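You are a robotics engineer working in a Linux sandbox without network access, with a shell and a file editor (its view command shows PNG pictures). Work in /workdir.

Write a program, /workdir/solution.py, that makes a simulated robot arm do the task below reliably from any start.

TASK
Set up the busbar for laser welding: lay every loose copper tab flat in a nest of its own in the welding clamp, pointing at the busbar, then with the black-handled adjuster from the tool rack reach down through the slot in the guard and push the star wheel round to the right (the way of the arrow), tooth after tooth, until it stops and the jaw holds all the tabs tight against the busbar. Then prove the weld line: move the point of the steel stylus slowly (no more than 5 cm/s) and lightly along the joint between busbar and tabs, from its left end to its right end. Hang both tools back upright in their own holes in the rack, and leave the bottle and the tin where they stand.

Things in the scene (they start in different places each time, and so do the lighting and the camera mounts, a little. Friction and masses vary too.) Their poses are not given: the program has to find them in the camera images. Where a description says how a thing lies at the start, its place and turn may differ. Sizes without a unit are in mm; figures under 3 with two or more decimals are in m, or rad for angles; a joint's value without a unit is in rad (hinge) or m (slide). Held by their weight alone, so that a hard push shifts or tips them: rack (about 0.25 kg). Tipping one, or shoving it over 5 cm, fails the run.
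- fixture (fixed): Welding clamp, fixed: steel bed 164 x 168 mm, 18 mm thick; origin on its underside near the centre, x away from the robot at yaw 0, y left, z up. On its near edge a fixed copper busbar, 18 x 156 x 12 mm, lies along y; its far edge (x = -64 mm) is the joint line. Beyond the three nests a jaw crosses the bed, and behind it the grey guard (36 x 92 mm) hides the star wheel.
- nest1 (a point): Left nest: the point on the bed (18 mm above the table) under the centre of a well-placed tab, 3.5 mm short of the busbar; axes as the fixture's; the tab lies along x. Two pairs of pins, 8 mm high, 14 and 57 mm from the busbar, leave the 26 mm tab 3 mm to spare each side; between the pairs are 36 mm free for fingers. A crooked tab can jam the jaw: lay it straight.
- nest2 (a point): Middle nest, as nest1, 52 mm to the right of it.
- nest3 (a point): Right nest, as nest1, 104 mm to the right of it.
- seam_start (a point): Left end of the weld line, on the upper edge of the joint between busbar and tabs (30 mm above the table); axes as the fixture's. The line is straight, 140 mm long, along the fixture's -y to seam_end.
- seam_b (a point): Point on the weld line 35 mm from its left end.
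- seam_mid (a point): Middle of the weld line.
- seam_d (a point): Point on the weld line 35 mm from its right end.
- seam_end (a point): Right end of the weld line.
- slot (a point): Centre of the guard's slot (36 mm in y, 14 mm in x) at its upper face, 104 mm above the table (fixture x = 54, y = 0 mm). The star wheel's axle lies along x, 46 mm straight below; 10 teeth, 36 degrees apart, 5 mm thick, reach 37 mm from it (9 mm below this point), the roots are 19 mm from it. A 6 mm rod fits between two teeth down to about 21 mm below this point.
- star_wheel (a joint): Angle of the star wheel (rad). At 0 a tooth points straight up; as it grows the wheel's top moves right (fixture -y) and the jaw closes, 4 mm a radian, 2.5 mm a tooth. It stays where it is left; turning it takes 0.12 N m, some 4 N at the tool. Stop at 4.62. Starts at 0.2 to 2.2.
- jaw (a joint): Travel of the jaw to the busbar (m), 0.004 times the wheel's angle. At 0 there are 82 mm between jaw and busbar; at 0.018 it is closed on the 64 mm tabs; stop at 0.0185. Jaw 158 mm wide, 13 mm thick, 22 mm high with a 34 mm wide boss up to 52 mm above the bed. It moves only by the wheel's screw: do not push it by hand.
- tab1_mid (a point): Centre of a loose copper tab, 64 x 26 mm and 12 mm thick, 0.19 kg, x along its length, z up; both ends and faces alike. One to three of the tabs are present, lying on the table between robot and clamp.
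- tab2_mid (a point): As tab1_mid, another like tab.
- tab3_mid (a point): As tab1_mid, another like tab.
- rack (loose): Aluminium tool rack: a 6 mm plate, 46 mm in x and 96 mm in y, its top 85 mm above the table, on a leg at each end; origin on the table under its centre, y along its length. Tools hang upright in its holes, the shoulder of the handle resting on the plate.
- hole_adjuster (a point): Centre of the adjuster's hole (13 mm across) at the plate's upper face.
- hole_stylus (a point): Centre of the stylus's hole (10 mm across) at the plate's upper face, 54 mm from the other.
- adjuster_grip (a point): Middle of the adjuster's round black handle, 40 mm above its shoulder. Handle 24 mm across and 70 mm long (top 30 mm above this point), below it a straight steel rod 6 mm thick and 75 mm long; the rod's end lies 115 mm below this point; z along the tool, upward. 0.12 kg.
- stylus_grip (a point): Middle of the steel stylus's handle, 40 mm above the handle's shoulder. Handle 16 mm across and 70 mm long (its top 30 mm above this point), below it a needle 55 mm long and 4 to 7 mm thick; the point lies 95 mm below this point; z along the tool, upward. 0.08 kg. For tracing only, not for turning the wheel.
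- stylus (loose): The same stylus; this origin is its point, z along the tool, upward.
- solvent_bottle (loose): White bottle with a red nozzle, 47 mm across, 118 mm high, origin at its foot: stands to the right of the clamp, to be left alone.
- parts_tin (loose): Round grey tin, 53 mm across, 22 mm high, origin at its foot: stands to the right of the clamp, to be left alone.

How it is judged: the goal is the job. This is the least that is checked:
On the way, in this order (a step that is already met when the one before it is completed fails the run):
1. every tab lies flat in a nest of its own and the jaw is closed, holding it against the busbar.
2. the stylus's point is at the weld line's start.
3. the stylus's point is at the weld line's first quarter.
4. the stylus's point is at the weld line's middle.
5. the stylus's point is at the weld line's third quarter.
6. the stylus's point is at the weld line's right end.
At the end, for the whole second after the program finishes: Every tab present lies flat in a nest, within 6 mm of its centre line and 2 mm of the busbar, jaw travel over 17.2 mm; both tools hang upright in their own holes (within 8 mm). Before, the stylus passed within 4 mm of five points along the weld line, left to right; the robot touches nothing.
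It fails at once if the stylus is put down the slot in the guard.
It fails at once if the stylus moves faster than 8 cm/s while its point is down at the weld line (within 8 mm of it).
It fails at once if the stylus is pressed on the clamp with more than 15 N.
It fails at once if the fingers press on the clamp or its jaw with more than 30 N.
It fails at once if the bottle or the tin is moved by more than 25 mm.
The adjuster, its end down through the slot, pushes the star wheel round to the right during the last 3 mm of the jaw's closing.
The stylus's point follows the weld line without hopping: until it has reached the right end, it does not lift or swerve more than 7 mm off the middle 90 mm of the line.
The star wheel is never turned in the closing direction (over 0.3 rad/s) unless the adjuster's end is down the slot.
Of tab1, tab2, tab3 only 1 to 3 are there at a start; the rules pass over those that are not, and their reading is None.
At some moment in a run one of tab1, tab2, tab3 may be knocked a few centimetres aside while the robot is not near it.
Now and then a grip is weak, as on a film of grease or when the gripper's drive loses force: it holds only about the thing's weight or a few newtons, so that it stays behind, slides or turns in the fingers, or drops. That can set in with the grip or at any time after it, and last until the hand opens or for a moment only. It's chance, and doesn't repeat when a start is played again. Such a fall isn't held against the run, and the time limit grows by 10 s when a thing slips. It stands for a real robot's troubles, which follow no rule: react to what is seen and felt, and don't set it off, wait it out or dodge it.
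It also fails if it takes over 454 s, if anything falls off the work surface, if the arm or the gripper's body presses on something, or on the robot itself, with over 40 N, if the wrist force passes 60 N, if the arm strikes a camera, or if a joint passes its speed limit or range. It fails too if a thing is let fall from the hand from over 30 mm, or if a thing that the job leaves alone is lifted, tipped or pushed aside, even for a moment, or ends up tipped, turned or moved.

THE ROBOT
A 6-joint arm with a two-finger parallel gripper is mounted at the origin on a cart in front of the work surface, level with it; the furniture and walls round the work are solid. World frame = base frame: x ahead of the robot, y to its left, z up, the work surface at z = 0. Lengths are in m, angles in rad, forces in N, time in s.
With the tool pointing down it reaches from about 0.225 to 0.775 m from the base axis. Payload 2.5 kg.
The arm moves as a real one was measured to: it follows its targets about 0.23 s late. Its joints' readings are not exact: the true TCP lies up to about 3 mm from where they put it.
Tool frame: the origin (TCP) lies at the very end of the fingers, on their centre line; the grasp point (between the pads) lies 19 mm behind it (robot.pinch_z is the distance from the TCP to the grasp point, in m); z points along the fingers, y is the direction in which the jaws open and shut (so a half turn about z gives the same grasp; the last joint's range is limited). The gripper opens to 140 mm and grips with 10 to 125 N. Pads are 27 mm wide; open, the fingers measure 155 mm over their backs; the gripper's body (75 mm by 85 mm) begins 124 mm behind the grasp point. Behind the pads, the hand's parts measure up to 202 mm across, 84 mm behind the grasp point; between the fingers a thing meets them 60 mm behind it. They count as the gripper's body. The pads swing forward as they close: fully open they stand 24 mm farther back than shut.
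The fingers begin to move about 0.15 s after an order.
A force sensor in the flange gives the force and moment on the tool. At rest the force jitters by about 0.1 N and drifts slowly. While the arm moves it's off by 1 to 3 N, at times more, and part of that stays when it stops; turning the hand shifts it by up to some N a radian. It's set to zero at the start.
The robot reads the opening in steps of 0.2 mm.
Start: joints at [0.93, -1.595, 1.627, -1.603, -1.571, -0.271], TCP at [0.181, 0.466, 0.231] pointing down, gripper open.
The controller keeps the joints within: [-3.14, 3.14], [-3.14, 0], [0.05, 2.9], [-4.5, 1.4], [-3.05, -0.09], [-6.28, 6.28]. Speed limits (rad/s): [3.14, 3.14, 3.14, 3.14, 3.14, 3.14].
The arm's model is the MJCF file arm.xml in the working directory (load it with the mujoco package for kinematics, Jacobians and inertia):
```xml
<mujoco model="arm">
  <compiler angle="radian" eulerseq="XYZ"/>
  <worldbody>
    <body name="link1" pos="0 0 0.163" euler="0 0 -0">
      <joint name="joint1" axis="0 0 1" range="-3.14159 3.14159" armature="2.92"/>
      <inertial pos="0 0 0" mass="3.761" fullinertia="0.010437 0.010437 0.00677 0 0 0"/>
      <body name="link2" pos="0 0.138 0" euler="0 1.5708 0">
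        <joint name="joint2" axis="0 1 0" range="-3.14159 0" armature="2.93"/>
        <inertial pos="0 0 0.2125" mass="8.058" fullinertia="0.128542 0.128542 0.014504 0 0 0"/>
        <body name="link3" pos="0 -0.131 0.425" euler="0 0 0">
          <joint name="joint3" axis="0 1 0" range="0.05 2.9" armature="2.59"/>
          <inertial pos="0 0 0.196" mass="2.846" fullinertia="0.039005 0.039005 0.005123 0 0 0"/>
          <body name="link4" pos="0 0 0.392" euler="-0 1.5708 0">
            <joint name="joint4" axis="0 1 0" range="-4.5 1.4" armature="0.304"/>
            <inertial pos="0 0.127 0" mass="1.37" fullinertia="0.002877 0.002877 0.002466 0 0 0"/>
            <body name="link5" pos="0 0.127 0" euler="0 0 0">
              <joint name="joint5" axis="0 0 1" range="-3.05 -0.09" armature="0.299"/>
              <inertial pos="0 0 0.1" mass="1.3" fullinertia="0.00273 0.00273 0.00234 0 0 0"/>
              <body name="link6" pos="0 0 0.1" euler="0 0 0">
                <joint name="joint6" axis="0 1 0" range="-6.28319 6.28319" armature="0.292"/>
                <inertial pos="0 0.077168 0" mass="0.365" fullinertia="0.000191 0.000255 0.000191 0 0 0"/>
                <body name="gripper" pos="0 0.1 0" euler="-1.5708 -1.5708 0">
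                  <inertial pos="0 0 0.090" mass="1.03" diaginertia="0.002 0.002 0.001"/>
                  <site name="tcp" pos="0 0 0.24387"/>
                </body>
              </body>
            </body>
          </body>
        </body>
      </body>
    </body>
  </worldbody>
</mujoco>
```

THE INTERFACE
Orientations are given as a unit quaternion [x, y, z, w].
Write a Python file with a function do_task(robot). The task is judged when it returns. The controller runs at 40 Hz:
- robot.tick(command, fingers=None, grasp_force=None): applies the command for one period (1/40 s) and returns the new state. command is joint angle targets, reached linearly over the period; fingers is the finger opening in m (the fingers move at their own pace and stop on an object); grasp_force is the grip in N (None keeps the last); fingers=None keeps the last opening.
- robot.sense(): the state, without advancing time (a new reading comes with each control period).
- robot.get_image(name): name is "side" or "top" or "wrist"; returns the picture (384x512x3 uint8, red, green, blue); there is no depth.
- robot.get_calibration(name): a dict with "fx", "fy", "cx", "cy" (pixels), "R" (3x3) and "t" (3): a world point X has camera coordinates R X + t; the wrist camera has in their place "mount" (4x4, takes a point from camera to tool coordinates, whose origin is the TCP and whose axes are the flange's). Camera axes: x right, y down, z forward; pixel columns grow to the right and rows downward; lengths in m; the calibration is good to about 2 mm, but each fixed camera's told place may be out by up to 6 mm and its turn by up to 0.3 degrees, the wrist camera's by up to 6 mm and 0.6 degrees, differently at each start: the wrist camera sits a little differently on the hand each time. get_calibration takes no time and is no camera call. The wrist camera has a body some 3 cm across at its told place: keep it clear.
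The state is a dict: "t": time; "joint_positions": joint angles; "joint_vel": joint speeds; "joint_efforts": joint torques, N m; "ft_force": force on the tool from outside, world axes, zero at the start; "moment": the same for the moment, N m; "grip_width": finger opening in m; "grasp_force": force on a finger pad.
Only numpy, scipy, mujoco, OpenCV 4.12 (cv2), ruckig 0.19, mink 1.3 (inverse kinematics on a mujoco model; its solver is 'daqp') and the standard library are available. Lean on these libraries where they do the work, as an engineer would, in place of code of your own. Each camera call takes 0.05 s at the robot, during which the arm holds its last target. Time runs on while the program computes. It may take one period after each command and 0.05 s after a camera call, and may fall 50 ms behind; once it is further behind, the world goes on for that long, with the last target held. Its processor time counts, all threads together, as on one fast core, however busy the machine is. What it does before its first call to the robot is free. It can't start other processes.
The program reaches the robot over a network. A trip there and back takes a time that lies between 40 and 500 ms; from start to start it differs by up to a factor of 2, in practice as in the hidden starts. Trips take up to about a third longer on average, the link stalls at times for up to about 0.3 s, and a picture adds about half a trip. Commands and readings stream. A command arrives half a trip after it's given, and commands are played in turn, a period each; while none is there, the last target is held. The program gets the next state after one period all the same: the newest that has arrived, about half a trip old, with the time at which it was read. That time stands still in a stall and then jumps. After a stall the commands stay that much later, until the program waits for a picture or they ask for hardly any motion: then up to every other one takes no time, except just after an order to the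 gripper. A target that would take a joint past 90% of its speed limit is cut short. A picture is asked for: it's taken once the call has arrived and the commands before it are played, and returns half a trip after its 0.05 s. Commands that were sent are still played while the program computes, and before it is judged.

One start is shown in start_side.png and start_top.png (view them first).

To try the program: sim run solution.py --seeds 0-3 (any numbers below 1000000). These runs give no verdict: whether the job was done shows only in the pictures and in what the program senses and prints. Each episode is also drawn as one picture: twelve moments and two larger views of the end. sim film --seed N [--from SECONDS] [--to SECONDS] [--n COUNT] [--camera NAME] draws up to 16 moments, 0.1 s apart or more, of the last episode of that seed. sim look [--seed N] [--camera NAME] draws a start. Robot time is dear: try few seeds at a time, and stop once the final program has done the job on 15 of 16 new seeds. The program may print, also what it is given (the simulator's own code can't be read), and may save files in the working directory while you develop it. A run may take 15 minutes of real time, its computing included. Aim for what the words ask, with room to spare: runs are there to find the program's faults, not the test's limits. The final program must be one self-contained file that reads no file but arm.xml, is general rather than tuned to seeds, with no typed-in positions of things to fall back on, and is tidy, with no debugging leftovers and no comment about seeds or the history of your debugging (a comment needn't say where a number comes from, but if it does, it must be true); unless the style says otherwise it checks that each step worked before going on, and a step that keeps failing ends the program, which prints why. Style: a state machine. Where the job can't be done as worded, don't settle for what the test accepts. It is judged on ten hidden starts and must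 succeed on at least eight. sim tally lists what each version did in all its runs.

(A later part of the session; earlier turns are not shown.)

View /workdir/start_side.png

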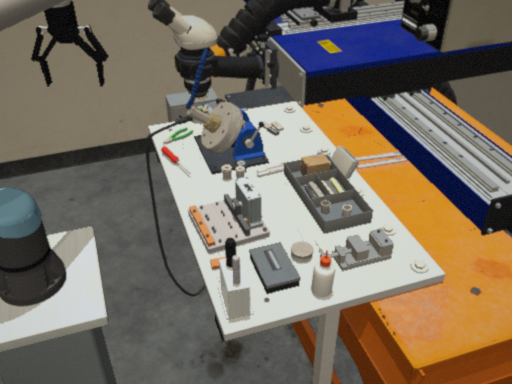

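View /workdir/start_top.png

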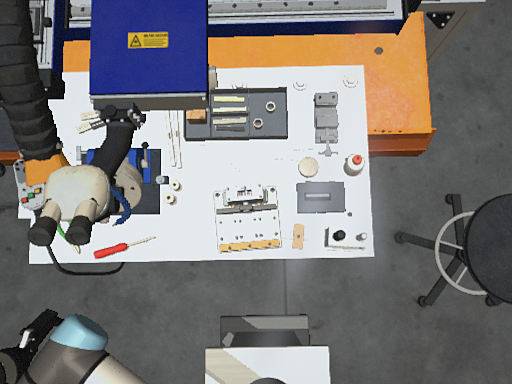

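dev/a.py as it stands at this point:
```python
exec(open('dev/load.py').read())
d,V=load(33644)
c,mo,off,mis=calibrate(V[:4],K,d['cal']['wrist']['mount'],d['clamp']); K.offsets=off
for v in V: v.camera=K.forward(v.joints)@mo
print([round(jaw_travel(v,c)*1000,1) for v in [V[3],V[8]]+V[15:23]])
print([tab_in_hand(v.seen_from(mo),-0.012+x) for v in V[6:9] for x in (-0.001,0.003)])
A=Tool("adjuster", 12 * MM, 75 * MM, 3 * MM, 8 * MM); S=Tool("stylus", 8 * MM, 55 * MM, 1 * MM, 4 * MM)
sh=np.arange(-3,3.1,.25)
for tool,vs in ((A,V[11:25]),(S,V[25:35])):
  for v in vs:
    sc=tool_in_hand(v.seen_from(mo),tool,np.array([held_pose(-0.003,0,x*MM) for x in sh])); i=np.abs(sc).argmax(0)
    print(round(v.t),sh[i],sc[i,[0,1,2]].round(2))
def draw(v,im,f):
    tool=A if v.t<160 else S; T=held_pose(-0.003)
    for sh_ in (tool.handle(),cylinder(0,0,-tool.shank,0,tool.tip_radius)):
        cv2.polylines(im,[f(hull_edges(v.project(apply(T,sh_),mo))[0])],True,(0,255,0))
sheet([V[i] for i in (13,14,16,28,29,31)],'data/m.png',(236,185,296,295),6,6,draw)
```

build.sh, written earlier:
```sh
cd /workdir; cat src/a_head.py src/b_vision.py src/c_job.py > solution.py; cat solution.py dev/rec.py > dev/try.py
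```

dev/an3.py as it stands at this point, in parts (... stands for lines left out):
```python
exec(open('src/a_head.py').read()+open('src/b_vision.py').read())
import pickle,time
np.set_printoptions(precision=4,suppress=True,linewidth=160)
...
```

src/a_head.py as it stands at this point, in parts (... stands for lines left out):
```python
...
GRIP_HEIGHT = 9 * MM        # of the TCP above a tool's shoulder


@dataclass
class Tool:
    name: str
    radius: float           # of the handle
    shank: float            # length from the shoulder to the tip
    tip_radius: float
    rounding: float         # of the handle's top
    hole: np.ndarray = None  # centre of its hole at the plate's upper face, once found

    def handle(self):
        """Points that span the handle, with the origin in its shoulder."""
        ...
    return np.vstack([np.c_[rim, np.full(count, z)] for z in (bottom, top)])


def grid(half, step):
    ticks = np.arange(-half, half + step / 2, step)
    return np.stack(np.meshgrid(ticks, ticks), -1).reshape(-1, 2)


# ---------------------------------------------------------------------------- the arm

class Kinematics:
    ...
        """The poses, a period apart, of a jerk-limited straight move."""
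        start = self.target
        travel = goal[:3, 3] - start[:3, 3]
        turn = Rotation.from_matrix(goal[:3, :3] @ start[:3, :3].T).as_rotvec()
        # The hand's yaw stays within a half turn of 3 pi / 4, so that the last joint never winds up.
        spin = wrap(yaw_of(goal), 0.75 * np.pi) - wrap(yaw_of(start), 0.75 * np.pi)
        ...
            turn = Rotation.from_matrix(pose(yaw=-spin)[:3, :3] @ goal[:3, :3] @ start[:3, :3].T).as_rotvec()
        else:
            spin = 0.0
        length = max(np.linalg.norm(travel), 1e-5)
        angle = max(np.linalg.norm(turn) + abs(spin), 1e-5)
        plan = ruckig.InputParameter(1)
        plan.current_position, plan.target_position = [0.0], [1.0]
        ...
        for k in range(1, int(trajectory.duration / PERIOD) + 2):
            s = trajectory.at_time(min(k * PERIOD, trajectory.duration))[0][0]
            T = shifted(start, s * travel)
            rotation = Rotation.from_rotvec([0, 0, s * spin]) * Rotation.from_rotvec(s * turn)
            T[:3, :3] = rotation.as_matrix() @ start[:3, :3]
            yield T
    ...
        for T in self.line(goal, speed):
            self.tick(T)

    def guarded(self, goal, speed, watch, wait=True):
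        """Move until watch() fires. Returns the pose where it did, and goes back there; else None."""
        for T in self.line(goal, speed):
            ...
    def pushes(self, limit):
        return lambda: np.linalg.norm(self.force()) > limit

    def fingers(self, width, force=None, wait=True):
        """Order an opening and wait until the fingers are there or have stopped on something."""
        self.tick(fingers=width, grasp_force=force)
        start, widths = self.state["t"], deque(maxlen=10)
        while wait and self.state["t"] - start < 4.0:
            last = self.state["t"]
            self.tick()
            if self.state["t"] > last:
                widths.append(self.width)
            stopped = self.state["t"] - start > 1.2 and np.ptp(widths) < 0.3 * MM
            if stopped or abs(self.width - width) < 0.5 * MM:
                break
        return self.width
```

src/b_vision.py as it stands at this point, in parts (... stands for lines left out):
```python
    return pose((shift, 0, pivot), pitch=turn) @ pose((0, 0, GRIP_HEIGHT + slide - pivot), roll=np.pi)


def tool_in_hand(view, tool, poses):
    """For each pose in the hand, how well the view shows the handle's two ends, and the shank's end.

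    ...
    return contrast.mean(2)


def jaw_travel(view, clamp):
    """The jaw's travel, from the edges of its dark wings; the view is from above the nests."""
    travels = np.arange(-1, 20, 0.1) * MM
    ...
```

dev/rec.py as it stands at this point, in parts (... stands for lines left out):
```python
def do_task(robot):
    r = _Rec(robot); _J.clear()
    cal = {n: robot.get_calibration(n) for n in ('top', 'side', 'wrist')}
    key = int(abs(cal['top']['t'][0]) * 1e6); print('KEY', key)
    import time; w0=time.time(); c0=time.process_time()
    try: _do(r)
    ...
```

```bash
cd /workdir; python3 - <<'E'
s=open('src/a_head.py').read()
a=s.index("        turn = Rotation.from_matrix(goal[:3, :3] @ start"); b=s.index("        length = max(")
s=s[:a]+'''        spin = wrap(yaw_of(goal) - yaw_of(start))
        if abs(spin) > 0.5 and abs(self.joints[5] - spin) > 5.3:    # the long way round spares the last joint
            spin -= np.sign(spin) * 2 * np.pi
        tilt = Rotation.from_matrix((pose(yaw=-spin) @ goal)[:3, :3] @ start[:3, :3].T).as_rotvec()
'''+s[b:]
s=s.replace("np.linalg.norm(turn) + abs(spin)","np.linalg.norm(tilt) + abs(spin)").replace("Rotation.from_rotvec(s * turn)","Rotation.from_rotvec(s * tilt)")
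a=s.index("    def guarded("); b=s.index("    def fingers(")
s=s[:a]+'''    def guarded(self, watch, *legs, wait=True):
        """Follow (goal, speed) legs. If watch() fires, go back to where it did and return True.

        The readings lag behind the commands, so the end of a move is watched only if it is waited for.
        """
        for T in itertools.chain.from_iterable(self.line(*leg) for leg in legs):
            self.tick(T)
            if watch():
                break
        else:
            if not (wait and self.settle(watch)):
                return False
        self.move(self.actual, 0.1)
        return True

    def pushes(self, limit):
        return lambda: np.linalg.norm(self.force()) > limit

'''+s[b:]
s=s.replace('''            stopped = self.state["t"] - start > 1.2 and np.ptp(widths) < 0.3 * MM
''','''            under_way = abs(self.width - before) > MM or self.state["t"] - start > 1.5
            stopped = under_way and len(widths) == widths.maxlen and np.ptp(widths) < 0.3 * MM
''').replace('''start, widths = self.state["t"], deque(maxlen=10)''','''start, before, widths = self.state["t"], self.width, deque(maxlen=6)''')
s=s.replace('''def grid(half, step):''','''def top_face(size, centre):
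    """Points all over the upper face of a box."""
    xs, ys = (np.linspace(-side / 2, side / 2, int(side / (4 * MM)) + 2) for side in size[:2])
    return np.stack(np.meshgrid(xs, ys, size[2] / 2), -1).reshape(-1, 3) + centre


def grid(half, step):''')
s=s.replace('''    hole: np.ndarray = None  # centre of its hole at the plate's upper face, once found
''','''    hole: np.ndarray = None     # x and y of its hole in the rack, once found
    stands: np.ndarray = None   # x and y where it was last seen hanging

    @property
    def width(self):
        return 2 * self.radius
''')
s=s.replace("# ---------------------------------------------------------------------------- the arm",'''def clearance(hand, opening, obstacles, load=None):
    """Least distance from the hand, and a load (half x, half y, overhang) in it, to obstacle points."""
    parts = HAND_PARTS + (0, opening / 2, 0)
    if load is not None:
        parts = np.vstack([parts, load])
    local = apply(np.linalg.inv(hand), obstacles)
    local[:, :2] = np.abs(local[:, :2])
    beyond = local[:, None] - parts
    beyond[:, 0, 1] = np.maximum(beyond[:, 0, 1], opening / 2 - local[:, 1])    # it is free between the pads
    return (np.linalg.norm(np.maximum(beyond, 0), axis=2) + np.minimum(beyond.max(2), 0)).min()


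# ---------------------------------------------------------------------------- the arm''')
s=s.replace('''

@dataclass''','''
# The hand as nested boxes, open towards the wrist: half x, half y beyond the opening, z of the lower face.
HAND_PARTS = MM * np.array([(13.5, 8, 0), (13.5, 18, -35), (19, 32, -65), (19, 39, -110), (38, 45, -143)])


@dataclass''')
open('src/a_head.py','w').write(s)

s=open('src/b_vision.py').read()
a=s.index("def tool_in_hand"); b=s.index("def jaw_travel")
s=s[:a]+'''def tool_scores(view, tool, poses):
    """For each pose in the hand, how well the view shows the handle's two ends, and the shank's end.

    The view's camera is given in the tool frame.
    """
    arc = circle(24)[np.arange(-3, 4)]
    rims = np.array([np.c_[side * arc * radius, np.full(len(arc), z), side * arc, np.zeros(len(arc))]
                     for side, radius, z in ((1, tool.radius, 0), (-1, tool.radius, HANDLE_LENGTH - tool.rounding),
                                             (1, tool.tip_radius, tool.tip_radius - tool.shank))])
    points = np.einsum("nij,rkj->nrki", poses[:, :3, :3], rims[..., :3]) + poses[:, None, None, :3, 3]
    outward = np.einsum("nij,rkj->nrki", poses[:, :3, :3], rims[..., 3:])
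    pixels = view.project(points)
    normals = view.project(points + MM * outward) - pixels
    contrast = view.contrast(pixels, normals / np.linalg.norm(normals, axis=-1, keepdims=True))
    return contrast.mean(2)


'''+s[b:]
open('src/b_vision.py','w').write(s)
s=open('dev/rec.py').read()
s=s.replace("key = int(abs(cal['top']['t'][0]) * 1e6);","import os; key = int(abs(cal['top']['t'][0]) * 1e6); key = f\"{key}_{sum(f.startswith(f'r_{key}_') for f in os.listdir('/workdir/data'))}\";")
open('dev/rec.py','w').write(s)
E
cat > src/c_job.py <<'E'


# ---------------------------------------------------------------------------- the job

SAFE_Z = 0.175              # the empty hand clears the clamp and the hanging tools
TAB_OPENING, TAB_GRIP = 38 * MM, 15
TAB_GRIP_Z = 3 * MM         # of the TCP above a tab's underside
CARRY_Z = 0.117             # of a tool's tip, which then clears the guard and the rack's plate

# A stroke on the star wheel: places across the slot (positive to the right) and depths below its face.
STROKE_FROM, STROKE_TO = -12 * MM, 12.5 * MM
ABOVE_TEETH, BETWEEN_TEETH = 3 * MM, 19 * MM
TOOTH_ANGLE, JAW_PER_RADIAN, PUSH_RADIUS = 2 * np.pi / 10, 4 * MM, 30 * MM
STOP_FORCE = 10.0

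TRACE_SPEED, TRACE_FORCE = 12 * MM, 2.0
TRACE_X = SEAM_X - 1 * MM   # on the busbar's edge, which carries the point across the gaps between the tabs


class Job:
    """The state machine. Each state does one step, checks it and returns the next state."""

    def __init__(self, robot):
        self.robot = robot
        self.kinematics = Kinematics()
        self.arm = Arm(robot, self.kinematics)
        self.wrist = robot.get_calibration("wrist")
        self.mount = np.array(self.wrist["mount"])
        self.troubles = Counter()
        self.current = None

        self.clamp = None
        self.tab_homes = []         # poses in which the tabs first lay
        self.loose, self.seated = [], {}    # poses of the tabs: not yet in a nest; by nest
        self.tab, self.tab_size = None, TAB_SIZE    # the tab being handled
        self.grasp = None           # the hand's pose at which it is taken
        self.jaw, self.clamped, self.traced = 0.0, False, False
        self.entry = None           # where the adjuster goes in next, if the last stroke tells

        self.adjuster = Tool("adjuster", 12 * MM, 75 * MM, 3 * MM, 8 * MM)
        self.stylus = Tool("stylus", 8 * MM, 55 * MM, 1 * MM, 4 * MM)
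        self.tool, self.held = None, held_pose()    # the tool being handled and its pose in the hand

    def run(self):
        state = self.survey
        while state:
            self.current = state.__name__
            state = state()

    # ------------------------------------------------------------------------ helpers

    def say(self, text):
        print(f"{self.arm.state['t']:6.1f} s  {self.current}: {text}")

    def trouble(self, what, limit=3):
        self.say(what)
        self.troubles[what] += 1
        if self.troubles[what] > limit:
            raise Failure(f"{what} ({self.troubles[what]} times)")

    def look(self):
        self.arm.settle()
        image = self.robot.get_image("wrist")
        self.arm.tick()
        joints = np.array(self.arm.state["joint_positions"])
        return View(image, self.wrist, self.kinematics.forward(joints) @ self.mount, joints)

    def look_from(self, xy, yaw=np.pi, z=SAFE_Z):
        """Look with the wrist camera straight above a place."""
        goal = down((*xy[:2], z), yaw) @ pose((-self.mount[0, 3], 0, 0))
        if self.arm.target[2, 3] < z - 20 * MM:
            self.arm.move(at_height(self.arm.target, z))
        self.arm.move(goal, 0.35)
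        return self.look()

    def look_from_top(self):
        calibration = self.robot.get_calibration("top")
        world = np.eye(4)
        world[:3, :3], world[:3, 3] = calibration["R"], calibration["t"]
        return View(self.robot.get_image("top"), calibration, np.linalg.inv(world))

    def on_clamp(self, T):
        return np.linalg.inv(self.clamp) @ T

    def over_clamp(self, x, y, z):
        return self.clamp @ down((x, y, z), np.pi)

    def beside_bed(self, point):
        """How far a point lies outside the outline of the clamp's bed."""
        return (np.abs(apply(np.linalg.inv(self.clamp), point)[:2]) - (84 * MM, 84 * MM)).max()

    @property
    def rack_yaw(self):
        """Direction from the stylus's hole to the adjuster's."""
        return np.arctan2(*(self.adjuster.hole - self.stylus.hole)[::-1])

    def obstacles(self):
        """Points on the upper faces of the clamp, the rack, and the tabs and tools not being handled."""
        jaw_x = JAW_OPEN_X - self.jaw + 6.5 * MM
        clamp = [top_face(np.array(size) * MM, (x, 0, size[2] / 2 * MM)) for size, x in (
            ((164, 168, 18), -2 * MM), ((18, 156, 30), BUSBAR_CENTRE[0]), ((13, 158, 40), jaw_x),
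            ((16, 34, 70), jaw_x), ((36, 92, 104), SLOT_X))]
        clamp += [cylinder(*mark, count=8) for mark in LANDMARKS]
        points = [apply(self.clamp, np.vstack(clamp))]
        points += [apply(tab, top_face(TAB_SIZE, 0)) for tab in (*self.loose, *self.seated.values())
                   if tab is not self.tab]
        if self.stylus.hole is not None:
            rack = pose((*(self.adjuster.hole + self.stylus.hole) / 2, RACK_Z / 2), self.rack_yaw - np.pi / 2)
            points.append(apply(rack, top_face(RACK_SIZE, 0)))
            points += [tool.handle() + (*tool.stands, RACK_Z) for tool in (self.adjuster, self.stylus)
                       if tool is not self.tool]
        return np.vstack(points)

    def tabs_in(self, view):
        """The tabs in a view, each taken to lie flat: its pose, how well that fits, its blob."""
        tabs = []
        for mask, points in tab_outlines(view, self.clamp):
            on_bed = self.beside_bed(view.on_plane(points.mean(0), SEAM_Z)) < 0
            tabs.append((*flat_tab(view, mask, points, BED_Z if on_bed else 0.0), (mask, points)))
        return tabs

    def nest_of(self, tab, fit, play):
        """The y of the nest in which the tab lies, or None."""
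        local = self.on_clamp(tab)
        straight = abs(wrap(yaw_of(local), 0, np.pi)) < play / (30 * MM)
        between = SEAM_X - MM < local[0, 3] - TAB_SIZE[0] / 2 < JAW_OPEN_X - self.jaw - TAB_SIZE[0] + 1.5 * MM
        nest = min(NEST_YS, key=lambda y: abs(y - local[1, 3]))
        return nest if fit > 0.7 and straight and between and abs(nest - local[1, 3]) < play else None

    def sort_tabs(self, view, play=2.6 * MM):
        """Note which tabs in a view of the nests are seated and which are loose."""
        self.seated, seen = {}, []
        for tab, fit, _ in self.tabs_in(view):
            nest = self.nest_of(tab, fit, play)
            if nest is not None:
                self.seated[nest] = tab
            elif fit > 0.4:
                seen.append(tab)
        self.note_loose(seen)

    def note_loose(self, seen):
        self.loose = seen + [old for old in self.loose if all(distance(old, new) > 40 * MM for new in seen)]

    @property
    def all_seated(self):
        return len(self.seated) >= len(self.tab_homes)

    # ------------------------------------------------------------------------ finding things

    def survey(self):
        top = self.look_from_top()
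        self.clamp, self.adjuster.stands = rough_clamp(top), rough_adjuster(top)
        if self.clamp is not None and self.adjuster.stands is not None:
            self.tab_homes = [tab for tab, fit, _ in self.tabs_in(top) if fit > 0.7]
        if not self.tab_homes:
            self.trouble("the top view does not show the clamp, the adjuster and a tab")
            return self.survey
        self.loose = list(self.tab_homes)
        self.say(f"{len(self.loose)} tabs")
        self.arm.move(down((0.32, 0.17, self.arm.target[2, 3]), 0.6), 0.45)     # keeps wide of the microscope
        return self.calibrate

    def calibrate(self):
        """Look at the clamp with the hand turned four ways, which tells the camera's error from the clamp's place."""
        views = [self.look_from(apply(self.clamp, (x, y, 0)), yaw_of(self.clamp) + yaw, z) for x, y, z, yaw in (
            (0, 0, 0.17, 0), (-0.01, 0.02, 0.12, np.pi / 2), (-0.02, 0, 0.12, np.pi), (-0.01, -0.02, 0.12, 1.4 * np.pi))]
        clamp, mount, offsets, misfit = calibrate(views, self.kinematics, self.mount, self.clamp)
        if misfit > 0.4:
            self.trouble("the clamp's pins do not fit the pictures", 2)
            return self.calibrate
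        self.clamp, self.mount, self.kinematics.offsets = clamp, mount, offsets
        self.jaw = jaw_travel(views[2].seen_from(self.kinematics.forward(views[2].joints) @ mount), clamp)
        self.say(f"clamp at {clamp[:2, 3].round(4)}, yaw {yaw_of(clamp):.3f}, jaw travel {self.jaw / MM:.1f} mm")
        self.arm.fingers(TAB_OPENING, TAB_GRIP, wait=False)
        return self.plan

    def find_rack(self):
        middle = self.adjuster.stands + (0, -HOLE_SPACING / 2)
        views = [self.look_from(middle, yaw) for yaw in (np.pi, np.pi / 2)]
        adjuster, adjuster_score = find_handle(views, [self.adjuster.stands], self.adjuster, 25 * MM)
        stylus, stylus_score = find_handle(views, adjuster + circle(64) * HOLE_SPACING, self.stylus, 3 * MM)
        self.say(f"adjuster {adjuster.round(4)} ({adjuster_score:.2f}), stylus {stylus.round(4)} ({stylus_score:.2f})")
        if adjuster_score < 0.6 or stylus_score < 0.35:
            self.trouble("the tools are not seen in the rack", 2)
            self.adjuster.stands = adjuster
            return self.find_rack
        self.adjuster.hole = self.adjuster.stands = adjuster
        self.stylus.hole = self.stylus.stands = stylus
        return self.plan

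    def plan(self):
        """With the hand empty, choose the next part of the job."""
        self.tab = self.tool = None
        if not self.all_seated and self.jaw < 11 * MM:
            return self.locate_tab if self.loose else self.search_tabs
        if self.stylus.hole is None:
            return self.find_rack
        if self.traced:
            return self.final_check
        self.tool = self.stylus if self.clamped else self.adjuster
        return self.take_tool

    # ------------------------------------------------------------------------ the tabs

    def search_tabs(self):
        for x, y in ((-0.03, 0), (-0.13, 0.1), (-0.13, -0.15), (0.03, 0)):
            view = self.look_from(apply(self.clamp, (x, y, 0)))
            self.note_loose([tab for tab, fit, _ in self.tabs_in(view)
                             if fit > 0.3 and all(distance(tab, other) > 12 * MM for other in self.seated.values())])
            if self.loose:
                return self.plan
        self.trouble("a tab is nowhere to be seen on the table", 1)
        return self.check_nests

    def locate_tab(self):
        """Look closely at a loose tab: first one that lies on the clamp, then the one nearest the table's edge."""
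        guess = min(self.loose, key=lambda tab: (self.beside_bed(tab[:3, 3]) > 0, tab[0, 3]))
        if self.stylus.hole is None and np.linalg.norm(guess[:2, 3] - self.adjuster.stands) < 0.13:
            return self.find_rack
        self.loose = [tab for tab in self.loose if tab is not guess]
        yaw = wrap(yaw_of(guess), 0.9 * np.pi, np.pi)
        view = self.look_from(guess[:2, 3], yaw)
        tabs = [found for found in self.tabs_in(view)
                if all(distance(found[0], other) > 12 * MM for other in self.seated.values())]
        self.note_loose([tab for tab, fit, _ in tabs if fit > 0.3])
        tab, fit, (mask, points) = min(tabs, key=lambda found: distance(found[0], guess), default=(None, 0, (0, 0)))
        if tab is None or distance(tab, guess) > 30 * MM:
            self.trouble("a tab is not where it was", 8)
            return self.plan
        self.loose = [other for other in self.loose if other is not tab]
        self.tab_size = TAB_SIZE
        if fit < 0.85 or self.beside_bed(tab[:3, 3]) < 25 * MM:
            tab = self.look_again(view, tab, mask, points, yaw)
        if tab is None:
            self.trouble("a tab's pose cannot be made out")
            return self.search_tabs
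        self.tab = tab
        return self.grip_tab

    def look_again(self, first, flat, mask, points, yaw):
        """The pose of a tab that may lean on something or stand on its edge, from a second view."""
        second = self.look_from(flat[:2, 3] + (-0.04, -0.08 * np.sign(flat[1, 3])), yaw)
        others = [(distance(tab, flat), blob[1]) for tab, _, blob in self.tabs_in(second)]
        if not others or min(others, key=lambda other: other[0])[0] > 25 * MM:
            return None
        sightings = [(first, points), (second, min(others, key=lambda other: other[0])[1])]
        floor = flat[2, 3] - TAB_SIZE[2] / 2
        fits = [(*fit_tab(sightings, flat_tab(first, mask, points, floor, size)[0], size), size)
                for size in (TAB_SIZE, TAB_SIZE[[0, 2, 1]])]
        tab, fit, self.tab_size = max(fits, key=lambda found: found[1] + found[0][2, 2])
        if fit < 0.6:
            return None
        level = tab[2, 2] > np.cos(0.12) and abs(tab[2, 3] - floor - self.tab_size[2] / 2) < 3.5 * MM
        return flat_tab(first, mask, points, floor, self.tab_size)[0] if level else tab

    def choose_grasp(self):
        """The hand's pose and the tab's width between the fingers: across its middle if there is room."""
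        tab, obstacles = self.tab, self.obstacles()
        upright = self.tab_size[2] > TAB_SIZE[2]
        underside = tab[2, 3] - self.tab_size[2] / 2
        options = []
        for lengthwise, along, lift in itertools.product((0, 1), (0, 9, -9, 18, -18), (0, 2.5, 5)):
            if (lengthwise and along) or (upright and not lengthwise):
                continue
            z = tab[2, 3] if upright else max(underside, 0) + tab[2, 0] * along * MM + TAB_GRIP_Z + lift * MM
            yaw = wrap(yaw_of(tab) + lengthwise * np.pi / 2, yaw_of(self.arm.target), np.pi)
            hand = down((*apply(tab, (along * MM, 0, 0))[:2], z), yaw)
            width = TAB_SIZE[0] if lengthwise else TAB_SIZE[1]
            for spare in (12 * MM, 7 * MM):
                room = min(clearance(hand, width + spare, obstacles), 1.5 * MM)
                awkward = 3 * lengthwise + (2 + abs(along) / 18) * bool(along) + lift / 5 + (spare < 10 * MM) / 4
                options.append((room / MM - 0.3 * awkward, hand, width, spare))
        return max(options, key=lambda option: option[0])[1:]

    def grip_tab(self):
        arm = self.arm
        self.grasp, width, spare = self.choose_grasp()
        arm.fingers(width + spare, TAB_GRIP, wait=abs(width + spare - arm.width) > 10 * MM)
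        arm.move(at_height(self.grasp, SAFE_Z))
        arm.zero = arm.force(8) + arm.zero
        blocked = arm.guarded(arm.pushes(9), (raised(self.grasp, 16 * MM), 0.12), (self.grasp, 15 * MM))
        if blocked or abs(arm.fingers(0.0) - width) > 3 * MM:
            self.trouble("the fingers did not get hold of the tab", 4)
            arm.fingers(width + spare)
            self.loose.append(self.tab)
            return self.check_nests
        centred = width < 30 * MM and distance(self.grasp, self.tab) < 2 * MM and self.tab[2, 2] > np.cos(0.06)
        return self.carry_tab if centred else self.set_tab_aside

    def tab_lost(self):
        return self.arm.width < 20 * MM

    def carry_tab_to(self, goal):
        """Carry the tab to above the goal, as low as things allow. False if it is lost on the way."""
        start, obstacles = self.arm.target, self.obstacles()
        load = (35 * MM, 16 * MM, 6 * MM) if self.arm.width < 40 * MM else (20 * MM, 35 * MM, 16 * MM)
        spin = wrap(yaw_of(goal) - yaw_of(start))
        for z in (0.058, 0.1, 0.135, SAFE_Z + 0.01):
            path = [down((*(start[:2, 3] * (1 - s) + goal[:2, 3] * s), z), yaw_of(start) + s * spin)
                    for s in np.linspace(0, 1, 16)]
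            room = [clearance(T, self.arm.width, obstacles, load) for T in path]
            if min(room) > min(6 * MM, room[0] - 0.5 * MM):
                break
        legs = (at_height(start, z), 0.1), (at_height(goal, z), 0.2), (at_height(goal, 0.058), 0.15)
        return not self.arm.guarded(self.tab_lost, *legs)

    def carry_tab(self):
        """Bring the tab over the nearest free nest and see how it sits in the fingers."""
        free = [y for y in NEST_YS if y not in self.seated]
        nest = min(free, key=lambda y: abs(y - self.on_clamp(self.tab)[1, 3]))
        grip_z = self.grasp[2, 3] - self.tab[2, 3] + TAB_SIZE[2] / 2
        x = min(NEST_X + MM, (SEAM_X + JAW_OPEN_X - self.jaw) / 2)
        goal = self.over_clamp(x, nest, BED_Z + grip_z + 1 * MM)
        if not self.carry_tab_to(goal):
            return self.tab_dropped
        ahead = tab_in_hand(self.look().seen_from(self.mount), grip_z - TAB_SIZE[2])
        if ahead is None or abs(ahead) > 3 * MM:
            self.trouble("the tab has moved in the fingers", 5)
            return self.set_tab_aside
        self.grasp = goal @ pose((-ahead, 0, 0))
        return self.seat_tab

    def seat_tab(self):
        arm, goal = self.arm, self.grasp
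        arm.tare()
        stopped = arm.guarded(lambda: self.tab_lost() or arm.pushes(5)(), (raised(goal, 14 * MM), 0.03), (goal, 7 * MM))
        if self.tab_lost():
            return self.tab_dropped
        if stopped and arm.target[2, 3] > goal[2, 3] + 3 * MM:
            self.trouble("the tab does not go into its nest")
            return self.set_tab_aside
        arm.fingers(TAB_OPENING)
        return self.check_nests

    def set_tab_aside(self):
        """Lay the tab flat on a free part of the table, to take it up afresh."""
        arm, obstacles = self.arm, self.obstacles()
        upright = self.tab_size[2] > TAB_SIZE[2]
        nearest_edge = min(home[0, 3] for home in self.tab_homes)
        spots = [pose((*(home[:2, 3] + step), 0), yaw) for home in self.tab_homes for step in grid(60 * MM, 20 * MM)
                 for yaw in (np.pi, np.pi / 2) if nearest_edge <= home[0, 3] + step[0] and step[0] <= 20 * MM]

        def cost(spot):
            beyond_homes = min(distance(spot, home) for home in self.tab_homes)
            room = clearance(down((*spot[:2, 3], 0), yaw_of(spot)), 80 * MM, obstacles, (45 * MM, 45 * MM, 0))
            return 10 * max(8 * MM - room, 0) + beyond_homes + 0.2 * distance(spot, arm.target)

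        spot = min(spots, key=cost)
        grip_z = min(self.grasp[2, 3] - self.tab[2, 3] + TAB_SIZE[2] / 2, 8 * MM)
        goal = down((*spot[:2, 3], 15.5 * MM if upright else max(grip_z, TAB_GRIP_Z) + 1.5 * MM),
                    np.pi if upright else yaw_of(spot))
        if not self.carry_tab_to(goal):
            return self.tab_dropped
        if upright:     # tipped beyond its balance, it falls flat when it is let go
            goal = goal @ pose(pitch=-0.7)
            arm.move(at_height(goal, arm.target[2, 3]))
        arm.tare()
        arm.guarded(lambda: self.tab_lost() or arm.pushes(6)(), (raised(goal, 20 * MM), 0.02), (goal, 7 * MM))
        arm.fingers(max(arm.width, TAB_SIZE[1]) + 12 * MM)
        arm.move(raised(arm.target, 50 * MM), 0.1)
        self.trouble("a tab had to be laid aside", 6)
        self.loose.append(pose((*spot[:2, 3], TAB_SIZE[2] / 2), yaw_of(goal) + (arm.width > 50 * MM) * np.pi / 2))
        return self.plan

    def tab_dropped(self):
        self.trouble("the tab has slipped out of the fingers", 6)
        self.loose.append(pose((*self.arm.target[:2, 3], TAB_SIZE[2] / 2), yaw_of(self.arm.target)))
        self.arm.move(at_height(self.arm.target, SAFE_Z))
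        self.arm.fingers(TAB_OPENING, wait=False)
        return self.check_nests

    def check_nests(self):
        self.tab = None
        self.sort_tabs(self.look_from(apply(self.clamp, (-0.04, 0, 0)), yaw_of(self.clamp) + np.pi))
        self.say(f"{len(self.seated)} of {len(self.tab_homes)} tabs seated")
        self.trouble_free = None
        return self.plan

    # ------------------------------------------------------------------------ handling the tools

    def hand_for(self, tip, yaw):
        """The hand's pose that holds the tool upright with its tip at a point."""
        return pose(tip, yaw) @ pose((0, 0, self.tool.shank)) @ np.linalg.inv(self.held)

    def tip_on_clamp(self, x, y, z):
        return self.hand_for(apply(self.clamp, (x, y, z)), yaw_of(self.clamp) + np.pi)

    @property
    def tip(self):
        return apply(self.arm.target @ self.held, (0, 0, -self.tool.shank))

    def tool_lost(self):
        return self.arm.width < self.tool.width - 4 * MM

    def tool_upset(self, limit=8.0):
        return lambda: self.tool_lost() or self.arm.pushes(limit)()

    def tool_sits(self, view=None):
        """Whether the tool still sits in the fingers as believed."""
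        view = (view or self.look()).seen_from(self.mount)
        return not self.tool_lost()

    def beside_rack(self, yaw):
        """The hand's pose with the tool beside its hole, from where it can pass the other tool."""
        outward = self.rack_yaw - np.pi / 2
        return self.hand_for((*(self.tool.hole + 55 * MM * np.array([np.cos(outward), np.sin(outward)])), CARRY_Z), yaw)

    def hangs(self, view, tool):
        """Whether the view shows the tool upright in its hole; notes where exactly."""
        place, score = find_handle([view], [tool.hole], tool, 5 * MM)
        self.say(f"{tool.name} {((place - tool.hole) / MM).round(1)} {score:.2f}")
        if score > 0.35:
            tool.stands = place
        return score > 0.35

    def look_at_rack(self):
        return self.look_from((self.adjuster.hole + self.stylus.hole) / 2, self.rack_yaw)

    def take_tool(self):
        arm, tool = self.arm, self.tool
        arm.fingers(tool.width + 16 * MM, TOOL_GRIP[tool.name], wait=False)
        self.held = held_pose()
        grasp = self.hand_for((*tool.stands, RACK_Z - tool.shank), self.rack_yaw)
        arm.move(at_height(arm.target, SAFE_Z))
        arm.move(at_height(grasp, SAFE_Z))
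        arm.tare()
        blocked = arm.guarded(arm.pushes(7), (raised(grasp, 50 * MM), 0.025), (grasp, 0.07))
        if not blocked and abs(arm.fingers(0.0) - tool.width) < 2.5 * MM:
            arm.tare()
            lifted = self.hand_for((*tool.stands, CARRY_Z), self.rack_yaw)
            if not arm.guarded(self.tool_upset(), (lifted, 0.08)) and self.tool_sits():
                return self.enter_slot if tool is self.adjuster else self.find_seam
            return self.secure_tool
        self.trouble(f"the fingers did not get hold of the {tool.name}")
        return self.let_go_of_tool

    def secure_tool(self):
        raise Failure("secure")

    def hang_tool(self):
        arm, tool, yaw = self.arm, self.tool, self.rack_yaw
        above = self.hand_for((*tool.hole, CARRY_Z), yaw)
        arm.zero = arm.force(8) + arm.zero
        legs = (raised(arm.target, max(CARRY_Z - self.tip[2], 0)), 0.08), (self.beside_rack(yaw), 0.2), (above, 0.1)
        if arm.guarded(self.tool_upset(12), *legs) or not self.tool_sits():
            return self.secure_tool
        arm.tare()
        home = self.hand_for((*tool.hole, RACK_Z - tool.shank + 1 * MM), yaw)
        stopped = arm.guarded(self.tool_upset(5), (raised(home, tool.shank + 4 * MM), 0.05),
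                              (raised(home, tool.shank - 6 * MM), 5 * MM), (raised(home, 6 * MM), 0.04), (home, 6 * MM))
        if stopped and arm.target[2, 3] > home[2, 3] + 8 * MM:
            self.trouble(f"the {tool.name} does not go into its hole")
            return self.secure_tool
        return self.let_go_of_tool

    def let_go_of_tool(self):
        arm = self.arm
        arm.fingers(self.tool.width + 16 * MM)
        arm.move(arm.target @ pose((0, 0, -70 * MM)), 0.12)
        view = self.look_at_rack()
        if not all([self.hangs(view, tool) for tool in (self.adjuster, self.stylus)]):
            raise Failure("not hanging")
        return self.plan

    # ------------------------------------------------------------------------ the star wheel

    def in_slot(self, across, depth):
        return self.tip_on_clamp(SLOT_X, -across, SLOT_Z - depth)

    def enter_slot(self):
        arm = self.arm
        legs = (self.beside_rack(self.rack_yaw), 0.1), (self.in_slot(0, SLOT_Z - CARRY_Z), 0.2)
        if arm.guarded(self.tool_upset(12), *legs) or not self.tool_sits():
            return self.secure_tool
        arm.tare()
        if arm.guarded(self.tool_upset(5), (self.in_slot(0, -3 * MM), 0.03), (self.in_slot(0, ABOVE_TEETH), 4 * MM)):
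            self.trouble("the adjuster does not go into the slot")
            return self.secure_tool
        self.entry = None
        return self.check_jaw

    def check_jaw(self):
        """Between strokes: see the jaw, the tabs and the adjuster, and decide how to go on."""
        view = self.look()
        if not self.tool_sits(view):
            return self.secure_tool
        before, self.jaw = self.jaw, jaw_travel(view, self.clamp)
        self.sort_tabs(view, 4 * MM)
        self.say(f"jaw travel {self.jaw / MM:.1f} mm, {len(self.seated)} tabs seated")
        if self.entry is not None and abs(self.jaw - before) < 0.5 * MM and not self.clamped:
            self.trouble("the jaw did not move", 5)
            self.entry = None
        if not self.all_seated:
            self.clamped = False
            self.trouble("a tab is not in its nest", 12)
            return self.hang_tool if self.jaw < 10 * MM else self.stroke
        if self.clamped and self.jaw < JAW_CLOSED - 0.7 * MM:
            self.clamped = False
            self.trouble("the wheel stopped before the jaw was closed")
        return self.hang_tool if self.clamped else self.stroke

    def stroke(self):
        """Push the wheel on by a tooth; back by one if a tab has to be seated again."""
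        arm, way = self.arm, 1 if self.all_seated else -1
        gap = wrap(way * self.jaw / JAW_PER_RADIAN + TOOTH_ANGLE / 2, -0.16, TOOTH_ANGLE)
        known = self.entry == way
        first = STROKE_FROM if known else max(PUSH_RADIUS * np.tan(gap), STROKE_FROM)
        for across in (first, first + 7 * MM if first < 0 else first - 7 * MM, first + 14 * MM if first < -4 * MM else STROKE_FROM):
            arm.move(self.in_slot(way * across, ABOVE_TEETH), 0.04)
            arm.zero = arm.force(8) + arm.zero
            blocked = arm.guarded(self.tool_upset(8), (self.in_slot(way * across, 7 * MM), 0.02),
                                  (self.in_slot(way * across, BETWEEN_TEETH), 10 * MM if known else 3 * MM), wait=not known)
            if not blocked:
                break
            self.trouble("the adjuster came down on a tooth", 8)
            arm.move(self.in_slot(way * across, ABOVE_TEETH), 0.03)
            known = False
        else:
            self.entry = None
            return self.check_jaw
        last = self.jaw > JAW_CLOSED - 3.3 * MM
        end = self.in_slot(way * STROKE_TO, BETWEEN_TEETH)
        stopped = arm.guarded(self.tool_upset(STOP_FORCE), (end, 4 * MM if last else 10 * MM))
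        self.clamped = stopped and way > 0 and not self.tool_lost()
        self.entry = None if stopped else way
        arm.move(shifted(arm.target, way * self.clamp[:3, 1] * (4 * MM if stopped else 2.5 * MM)), 0.03)
        arm.move(at_height(arm.target, self.in_slot(0, ABOVE_TEETH)[2, 3]), 0.04)
        if not stopped:
            arm.guarded(self.tool_upset(8), (self.in_slot(way * STROKE_FROM, ABOVE_TEETH), 0.04), wait=False)
        return self.check_jaw

    # ------------------------------------------------------------------------ the weld line

    def on_seam(self, y, height):
        return self.tip_on_clamp(TRACE_X, y, SEAM_Z + height)

    def find_seam(self):
        """Bring the stylus's point down on the left end of the weld line."""
        arm = self.arm
        legs = ((self.beside_rack(self.rack_yaw), 0.1), (self.on_seam(SEAM_HALF, CARRY_Z - SEAM_Z), 0.2),
                (self.on_seam(SEAM_HALF, 14 * MM), 0.1))
        if arm.guarded(self.tool_upset(12), *legs) or not self.tool_sits():
            return self.secure_tool
        arm.tare()
        touched = arm.guarded(lambda: self.tool_lost() or arm.force(4)[2] > 1.5, (self.on_seam(SEAM_HALF, 6 * MM), 0.01),
                              (self.on_seam(SEAM_HALF, 2 * MM), 1.5 * MM), (self.on_seam(SEAM_HALF, -2.5 * MM), 0.5 * MM))
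        self.say(f"touch at {(self.tip[2] - SEAM_Z) / MM:.2f}")
        if touched and not self.tool_lost() and abs(self.tip[2] - SEAM_Z) < 2.5 * MM:
            return self.trace_seam
        self.trouble("the stylus did not meet the busbar where it should")
        arm.move(raised(arm.target, 12 * MM), 0.02)
        return self.secure_tool

    def trace_seam(self):
        """Draw the point along the joint, with its height steered to keep the touch light."""
        arm = self.arm
        z, pressure = arm.target[2, 3], []
        for T in arm.line(self.on_seam(-SEAM_HALF, 0), TRACE_SPEED):
            pressure.append(arm.force(6)[2])
            z += np.clip((pressure[-1] - TRACE_FORCE) * 0.06 * MM, -0.1 * MM, 1 * MM) * PERIOD
            arm.tick(at_height(T, z))
            if self.tool_lost() or np.linalg.norm(arm.force()) > 9:
                self.trouble("the stylus caught on the weld line")
                arm.move(raised(arm.actual, 12 * MM), 0.03)
                return self.secure_tool
        arm.settle()
        self.say(f"traced with {np.min(pressure):.1f} to {np.max(pressure):.1f} N, mean {np.mean(pressure):.1f} N")
        arm.move(raised(arm.target, 12 * MM), 0.03)
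        self.traced = True
        return self.hang_tool if self.tool_sits() else self.secure_tool

    def final_check(self):
        view = self.look_from(apply(self.clamp, (-0.03, 0, 0)), yaw_of(self.clamp) + np.pi)
        self.jaw = jaw_travel(view, self.clamp)
        self.sort_tabs(view, 4 * MM)
        gaps = [self.on_clamp(tab)[0, 3] - TAB_SIZE[0] / 2 - SEAM_X for tab in self.seated.values()]
        if not self.all_seated or self.jaw < JAW_CLOSED - 0.7 * MM:
            self.trouble("the clamp no longer holds all the tabs", 1)
            self.clamped = self.traced = False
            return self.plan
        self.say(f"done: jaw travel {self.jaw / MM:.1f} mm, tabs {np.round(np.array(gaps) / MM, 1)} mm from the busbar")
        return None


TOOL_GRIP = {"adjuster": 25, "stylus": 12}


def distance(a, b):
    """Between two poses, seen from above."""
    return np.linalg.norm(a[:2, 3] - b[:2, 3])


def do_task(robot):
    job = Job(robot)
    try:
        job.run()
    except Failure as failure:
        job.say(f"giving up: {failure}")
E
sh dev/build.sh; time sim run dev/try.py --seeds 4,5,8,11
```

```text
seed 4: stopped at 454.01 s: out of time (454.01 s, 0.74 s of it while the program computed)
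  peaks (forces smoothed over 0.04 s; joint_speed as a share of its limit): {'wrist_N': 5.11, 'joint_speed': 0.49}
  printed:
    KEY 25288_0
       0.0 s  survey: 3 tabs
      14.9 s  calibrate: clamp at [0.5881 0.0497], yaw -0.106, jaw travel 6.2 mm
      36.7 s  check_nests: 1 of 3 tabs seated
      43.3 s  find_rack: adjuster [ 0.4371 -0.1804] (0.96), stylus [ 0.4262 -0.2332] (0.89)
      65.4 s  check_nests: 2 of 3 tabs seated
      85.8 s  check_nests: 3 of 3 tabs seated
     104.5 s  check_jaw: jaw travel 6.2 mm, 3 tabs seated
     116.4 s  check_jaw: jaw travel 6.9 mm, 3 tabs seated
     125.7 s  check_jaw: jaw travel 9.8 mm, 3 tabs seated
     135.1 s  check_jaw: jaw travel 12.3 mm, 3 tabs seated
     144.3 s  check_jaw: jaw travel 14.7 mm, 3 tabs seated
     153.6 s  check_jaw: jaw travel 17.1 mm, 2 tabs seated
     153.6 s  check_jaw: a tab is not in its nest
     169.2 s  check_jaw: jaw travel 15.1 mm, 3 tabs seated
     185.6 s  check_jaw: jaw travel 17.1 mm, 2 tabs seated
     185.6 s  check_jaw: a tab is not in its nest
     201.3 s  check_jaw: jaw travel 15.1 mm, 3 tabs seated
     217.8 s  check_jaw: jaw travel 17.1 mm, 2 tabs seated
     217.8 s  check_jaw: a tab is not in its nest
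     233.6 s  check_jaw: jaw travel 15.1 mm, 3 tabs seated
     250.3 s  check_jaw: jaw travel 17.1 mm, 2 tabs seated
     250.3 s  check_jaw: a tab is not in its nest
     265.8 s  check_jaw: jaw travel 15.1 mm, 3 tabs seated
     282.4 s  check_jaw: jaw travel 17.1 mm, 2 tabs seated
     282.4 s  check_jaw: a tab is not in its nest
     297.9 s  check_jaw: jaw travel 15.1 mm, 3 tabs seated
     314.3 s  check_jaw: jaw travel 17.1 mm, 2 tabs seated
     314.3 s  check_jaw: a tab is not in its nest
     329.9 s  check_jaw: jaw travel 15.1 mm, 3 tabs seated
     346.5 s  check_jaw: jaw travel 17.1 mm, 2 tabs seated
     346.5 s  check_jaw: a tab is not in its nest
     362.0 s  check_jaw: jaw travel 15.1 mm, 3 tabs seated
     378.6 s  check_jaw: jaw travel 17.1 mm, 2 tabs seated
     378.6 s  check_jaw: a tab is not in its nest
     394.2 s  check_jaw: jaw travel 15.1 mm, 3 tabs seated
     410.7 s  check_jaw: jaw travel 17.1 mm, 2 tabs seated
     410.7 s  check_jaw: a tab is not in its nest
     426.2 s  check_jaw: jaw travel 15.1 mm, 3 tabs seated
     442.8 s  check_jaw: jaw travel 17.1 mm, 2 tabs seated
     442.8 s  check_jaw: a tab is not in its nest
    wall 667 cpu 22
seed 5: stopped at 454.01 s: out of time (454.01 s, 0.48 s of it while the program computed)
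  peaks (forces smoothed over 0.04 s; joint_speed as a share of its limit): {'wrist_N': 5.14, 'joint_speed': 0.48}
  printed:
    KEY 24630_0
       0.0 s  survey: 3 tabs
      14.2 s  calibrate: clamp at [0.587  0.0521], yaw -0.060, jaw travel 3.4 mm
      35.5 s  check_nests: 1 of 3 tabs seated
      54.8 s  check_nests: 2 of 3 tabs seated
      75.1 s  check_nests: 3 of 3 tabs seated
      81.1 s  find_rack: adjuster [ 0.4278 -0.1805] (0.99), stylus [ 0.4127 -0.2323] (0.92)
      98.4 s  check_jaw: jaw travel 3.4 mm, 3 tabs seated
     110.4 s  check_jaw: jaw travel 4.6 mm, 3 tabs seated
     119.6 s  check_jaw: jaw travel 7.0 mm, 3 tabs seated
     128.7 s  check_jaw: jaw travel 9.4 mm, 3 tabs seated
     137.8 s  check_jaw: jaw travel 11.9 mm, 3 tabs seated
     146.9 s  check_jaw: jaw travel 14.3 mm, 3 tabs seated
     156.1 s  check_jaw: jaw travel 17.1 mm, 2 tabs seated
     156.1 s  check_jaw: a tab is not in its nest
     171.3 s  check_jaw: jaw travel 15.5 mm, 3 tabs seated
     186.7 s  check_jaw: jaw travel 17.1 mm, 2 tabs seated
     186.7 s  check_jaw: a tab is not in its nest
     202.1 s  check_jaw: jaw travel 15.5 mm, 3 tabs seated
     217.5 s  check_jaw: jaw travel 17.1 mm, 2 tabs seated
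     217.5 s  check_jaw: a tab is not in its nest
     232.8 s  check_jaw: jaw travel 15.5 mm, 3 tabs seated
     248.3 s  check_jaw: jaw travel 17.1 mm, 2 tabs seated
     248.3 s  check_jaw: a tab is not in its nest
     263.7 s  check_jaw: jaw travel 15.5 mm, 3 tabs seated
     279.3 s  check_jaw: jaw travel 17.0 mm, 2 tabs seated
     279.3 s  check_jaw: a tab is not in its nest
     294.4 s  check_jaw: jaw travel 15.5 mm, 3 tabs seated
     309.9 s  check_jaw: jaw travel 17.1 mm, 2 tabs seated
     309.9 s  check_jaw: a tab is not in its nest
     325.0 s  check_jaw: jaw travel 15.5 mm, 3 tabs seated
     340.7 s  check_jaw: jaw travel 17.1 mm, 2 tabs seated
     340.7 s  check_jaw: a tab is not in its nest
     355.9 s  check_jaw: jaw travel 15.5 mm, 3 tabs seated
     371.2 s  check_jaw: jaw travel 17.0 mm, 2 tabs seated
     371.2 s  check_jaw: a tab is not in its nest
     386.3 s  check_jaw: jaw travel 15.5 mm, 3 tabs seated
     401.8 s  check_jaw: jaw travel 17.1 mm, 2 tabs seated
     401.8 s  check_jaw: a tab is not in its nest
     417.0 s  check_jaw: jaw travel 15.5 mm, 3 tabs seated
     432.3 s  check_jaw: jaw travel 17.0 mm, 2 tabs seated
     432.3 s  check_jaw: a tab is not in its nest
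     447.4 s  check_jaw: jaw travel 15.5 mm, 3 tabs seated
    wall 688 cpu 22
seed 8: stopped at 66.78 s: the arm or the gripper's body pressed on something with over 40 N (gripper body/arm wrist3 on laser_head_c4) (66.78 s, 0.47 s of it while the program computed)
  peaks (forces smoothed over 0.04 s; joint_speed as a share of its limit): {'wrist_N': 53.47, 'joint_speed': 0.49}
  printed:
    KEY 21176_0
       0.0 s  survey: 3 tabs
      14.3 s  calibrate: clamp at [0.561  0.0761], yaw 0.057, jaw travel 6.7 mm
      36.9 s  check_nests: 1 of 3 tabs seated
      42.9 s  find_rack: adjuster [ 0.4402 -0.1782] (0.99), stylus [ 0.4355 -0.2319] (0.86)
      63.0 s  check_nests: 2 of 3 tabs seated
      65.8 s  locate_tab: a tab is not where it was
    wall 106 cpu 4
seed 11: stopped at 454.01 s: out of time (454.01 s, 1.04 s of it while the program computed)
  peaks (forces smoothed over 0.04 s; joint_speed as a share of its limit): {'wrist_N': 13.67, 'joint_speed': 0.49}
  printed:
    KEY 14246_0
       0.0 s  survey: 3 tabs
      14.1 s  calibrate: clamp at [0.5749 0.0353], yaw -0.117, jaw travel 2.3 mm
      21.1 s  find_rack: adjuster [ 0.4285 -0.1584] (0.98), stylus [ 0.4164 -0.2108] (0.70)
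      40.3 s  check_nests: 1 of 3 tabs seated
      58.9 s  check_nests: 2 of 3 tabs seated
      61.5 s  locate_tab: a tab is not where it was
      79.8 s  check_nests: 3 of 3 tabs seated
      97.2 s  check_jaw: jaw travel 2.1 mm, 3 tabs seated
     110.0 s  check_jaw: jaw travel 4.4 mm, 3 tabs seated
     119.0 s  check_jaw: jaw travel 6.9 mm, 3 tabs seated
     128.1 s  check_jaw: jaw travel 9.3 mm, 3 tabs seated
     137.1 s  check_jaw: jaw travel 11.8 mm, 3 tabs seated
     146.2 s  check_jaw: jaw travel 14.3 mm, 3 tabs seated
     155.6 s  check_jaw: jaw travel 16.9 mm, 3 tabs seated
     163.9 s  check_jaw: jaw travel 17.7 mm, 2 tabs seated
     163.9 s  check_jaw: a tab is not in its nest
     180.1 s  check_jaw: jaw travel 15.3 mm, 3 tabs seated
     195.8 s  check_jaw: jaw travel 16.9 mm, 3 tabs seated
     203.9 s  check_jaw: jaw travel 17.7 mm, 2 tabs seated
     203.9 s  check_jaw: a tab is not in its nest
     220.2 s  check_jaw: jaw travel 15.3 mm, 3 tabs seated
     235.8 s  check_jaw: jaw travel 16.9 mm, 3 tabs seated
     243.9 s  check_jaw: jaw travel 17.7 mm, 2 tabs seated
     243.9 s  check_jaw: a tab is not in its nest
     260.2 s  check_jaw: jaw travel 15.3 mm, 3 tabs seated
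     275.9 s  check_jaw: jaw travel 16.9 mm, 3 tabs seated
     284.3 s  check_jaw: jaw travel 17.7 mm, 2 tabs seated
     284.3 s  check_jaw: a tab is not in its nest
     300.5 s  check_jaw: jaw travel 15.3 mm, 3 tabs seated
     316.2 s  check_jaw: jaw travel 16.9 mm, 3 tabs seated
     324.2 s  check_jaw: jaw travel 17.7 mm, 2 tabs seated
     324.2 s  check_jaw: a tab is not in its nest
     340.5 s  check_jaw: jaw travel 15.3 mm, 3 tabs seated
     356.3 s  check_jaw: jaw travel 16.9 mm, 3 tabs seated
     364.5 s  check_jaw: jaw travel 17.7 mm, 2 tabs seated
     364.5 s  check_jaw: a tab is not in its nest
     380.6 s  check_jaw: jaw travel 15.3 mm, 3 tabs seated
     396.2 s  check_jaw: jaw travel 16.9 mm, 3 tabs seated
     404.4 s  check_jaw: jaw travel 17.7 mm, 2 tabs seated
     404.4 s  check_jaw: a tab is not in its nest
     420.5 s  check_jaw: jaw travel 15.3 mm, 3 tabs seated
     436.2 s  check_jaw: jaw travel 16.9 mm, 3 tabs seated
     444.4 s  check_jaw: jaw travel 17.7 mm, 2 tabs seated
     444.4 s  check_jaw: a tab is not in its nest
    wall 676 cpu 24
seed 4 drawn, picture: /workdir/pics/film_14_4.png
seed 5 drawn, picture: /workdir/pics/film_14_5.png
seed 8 drawn, picture: /workdir/pics/film_14_8.png
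seed 11 drawn, picture: /workdir/pics/film_14_11.png
4 run

real	11m49.782s
user	0m0.042s
sys	0m0.004s
```

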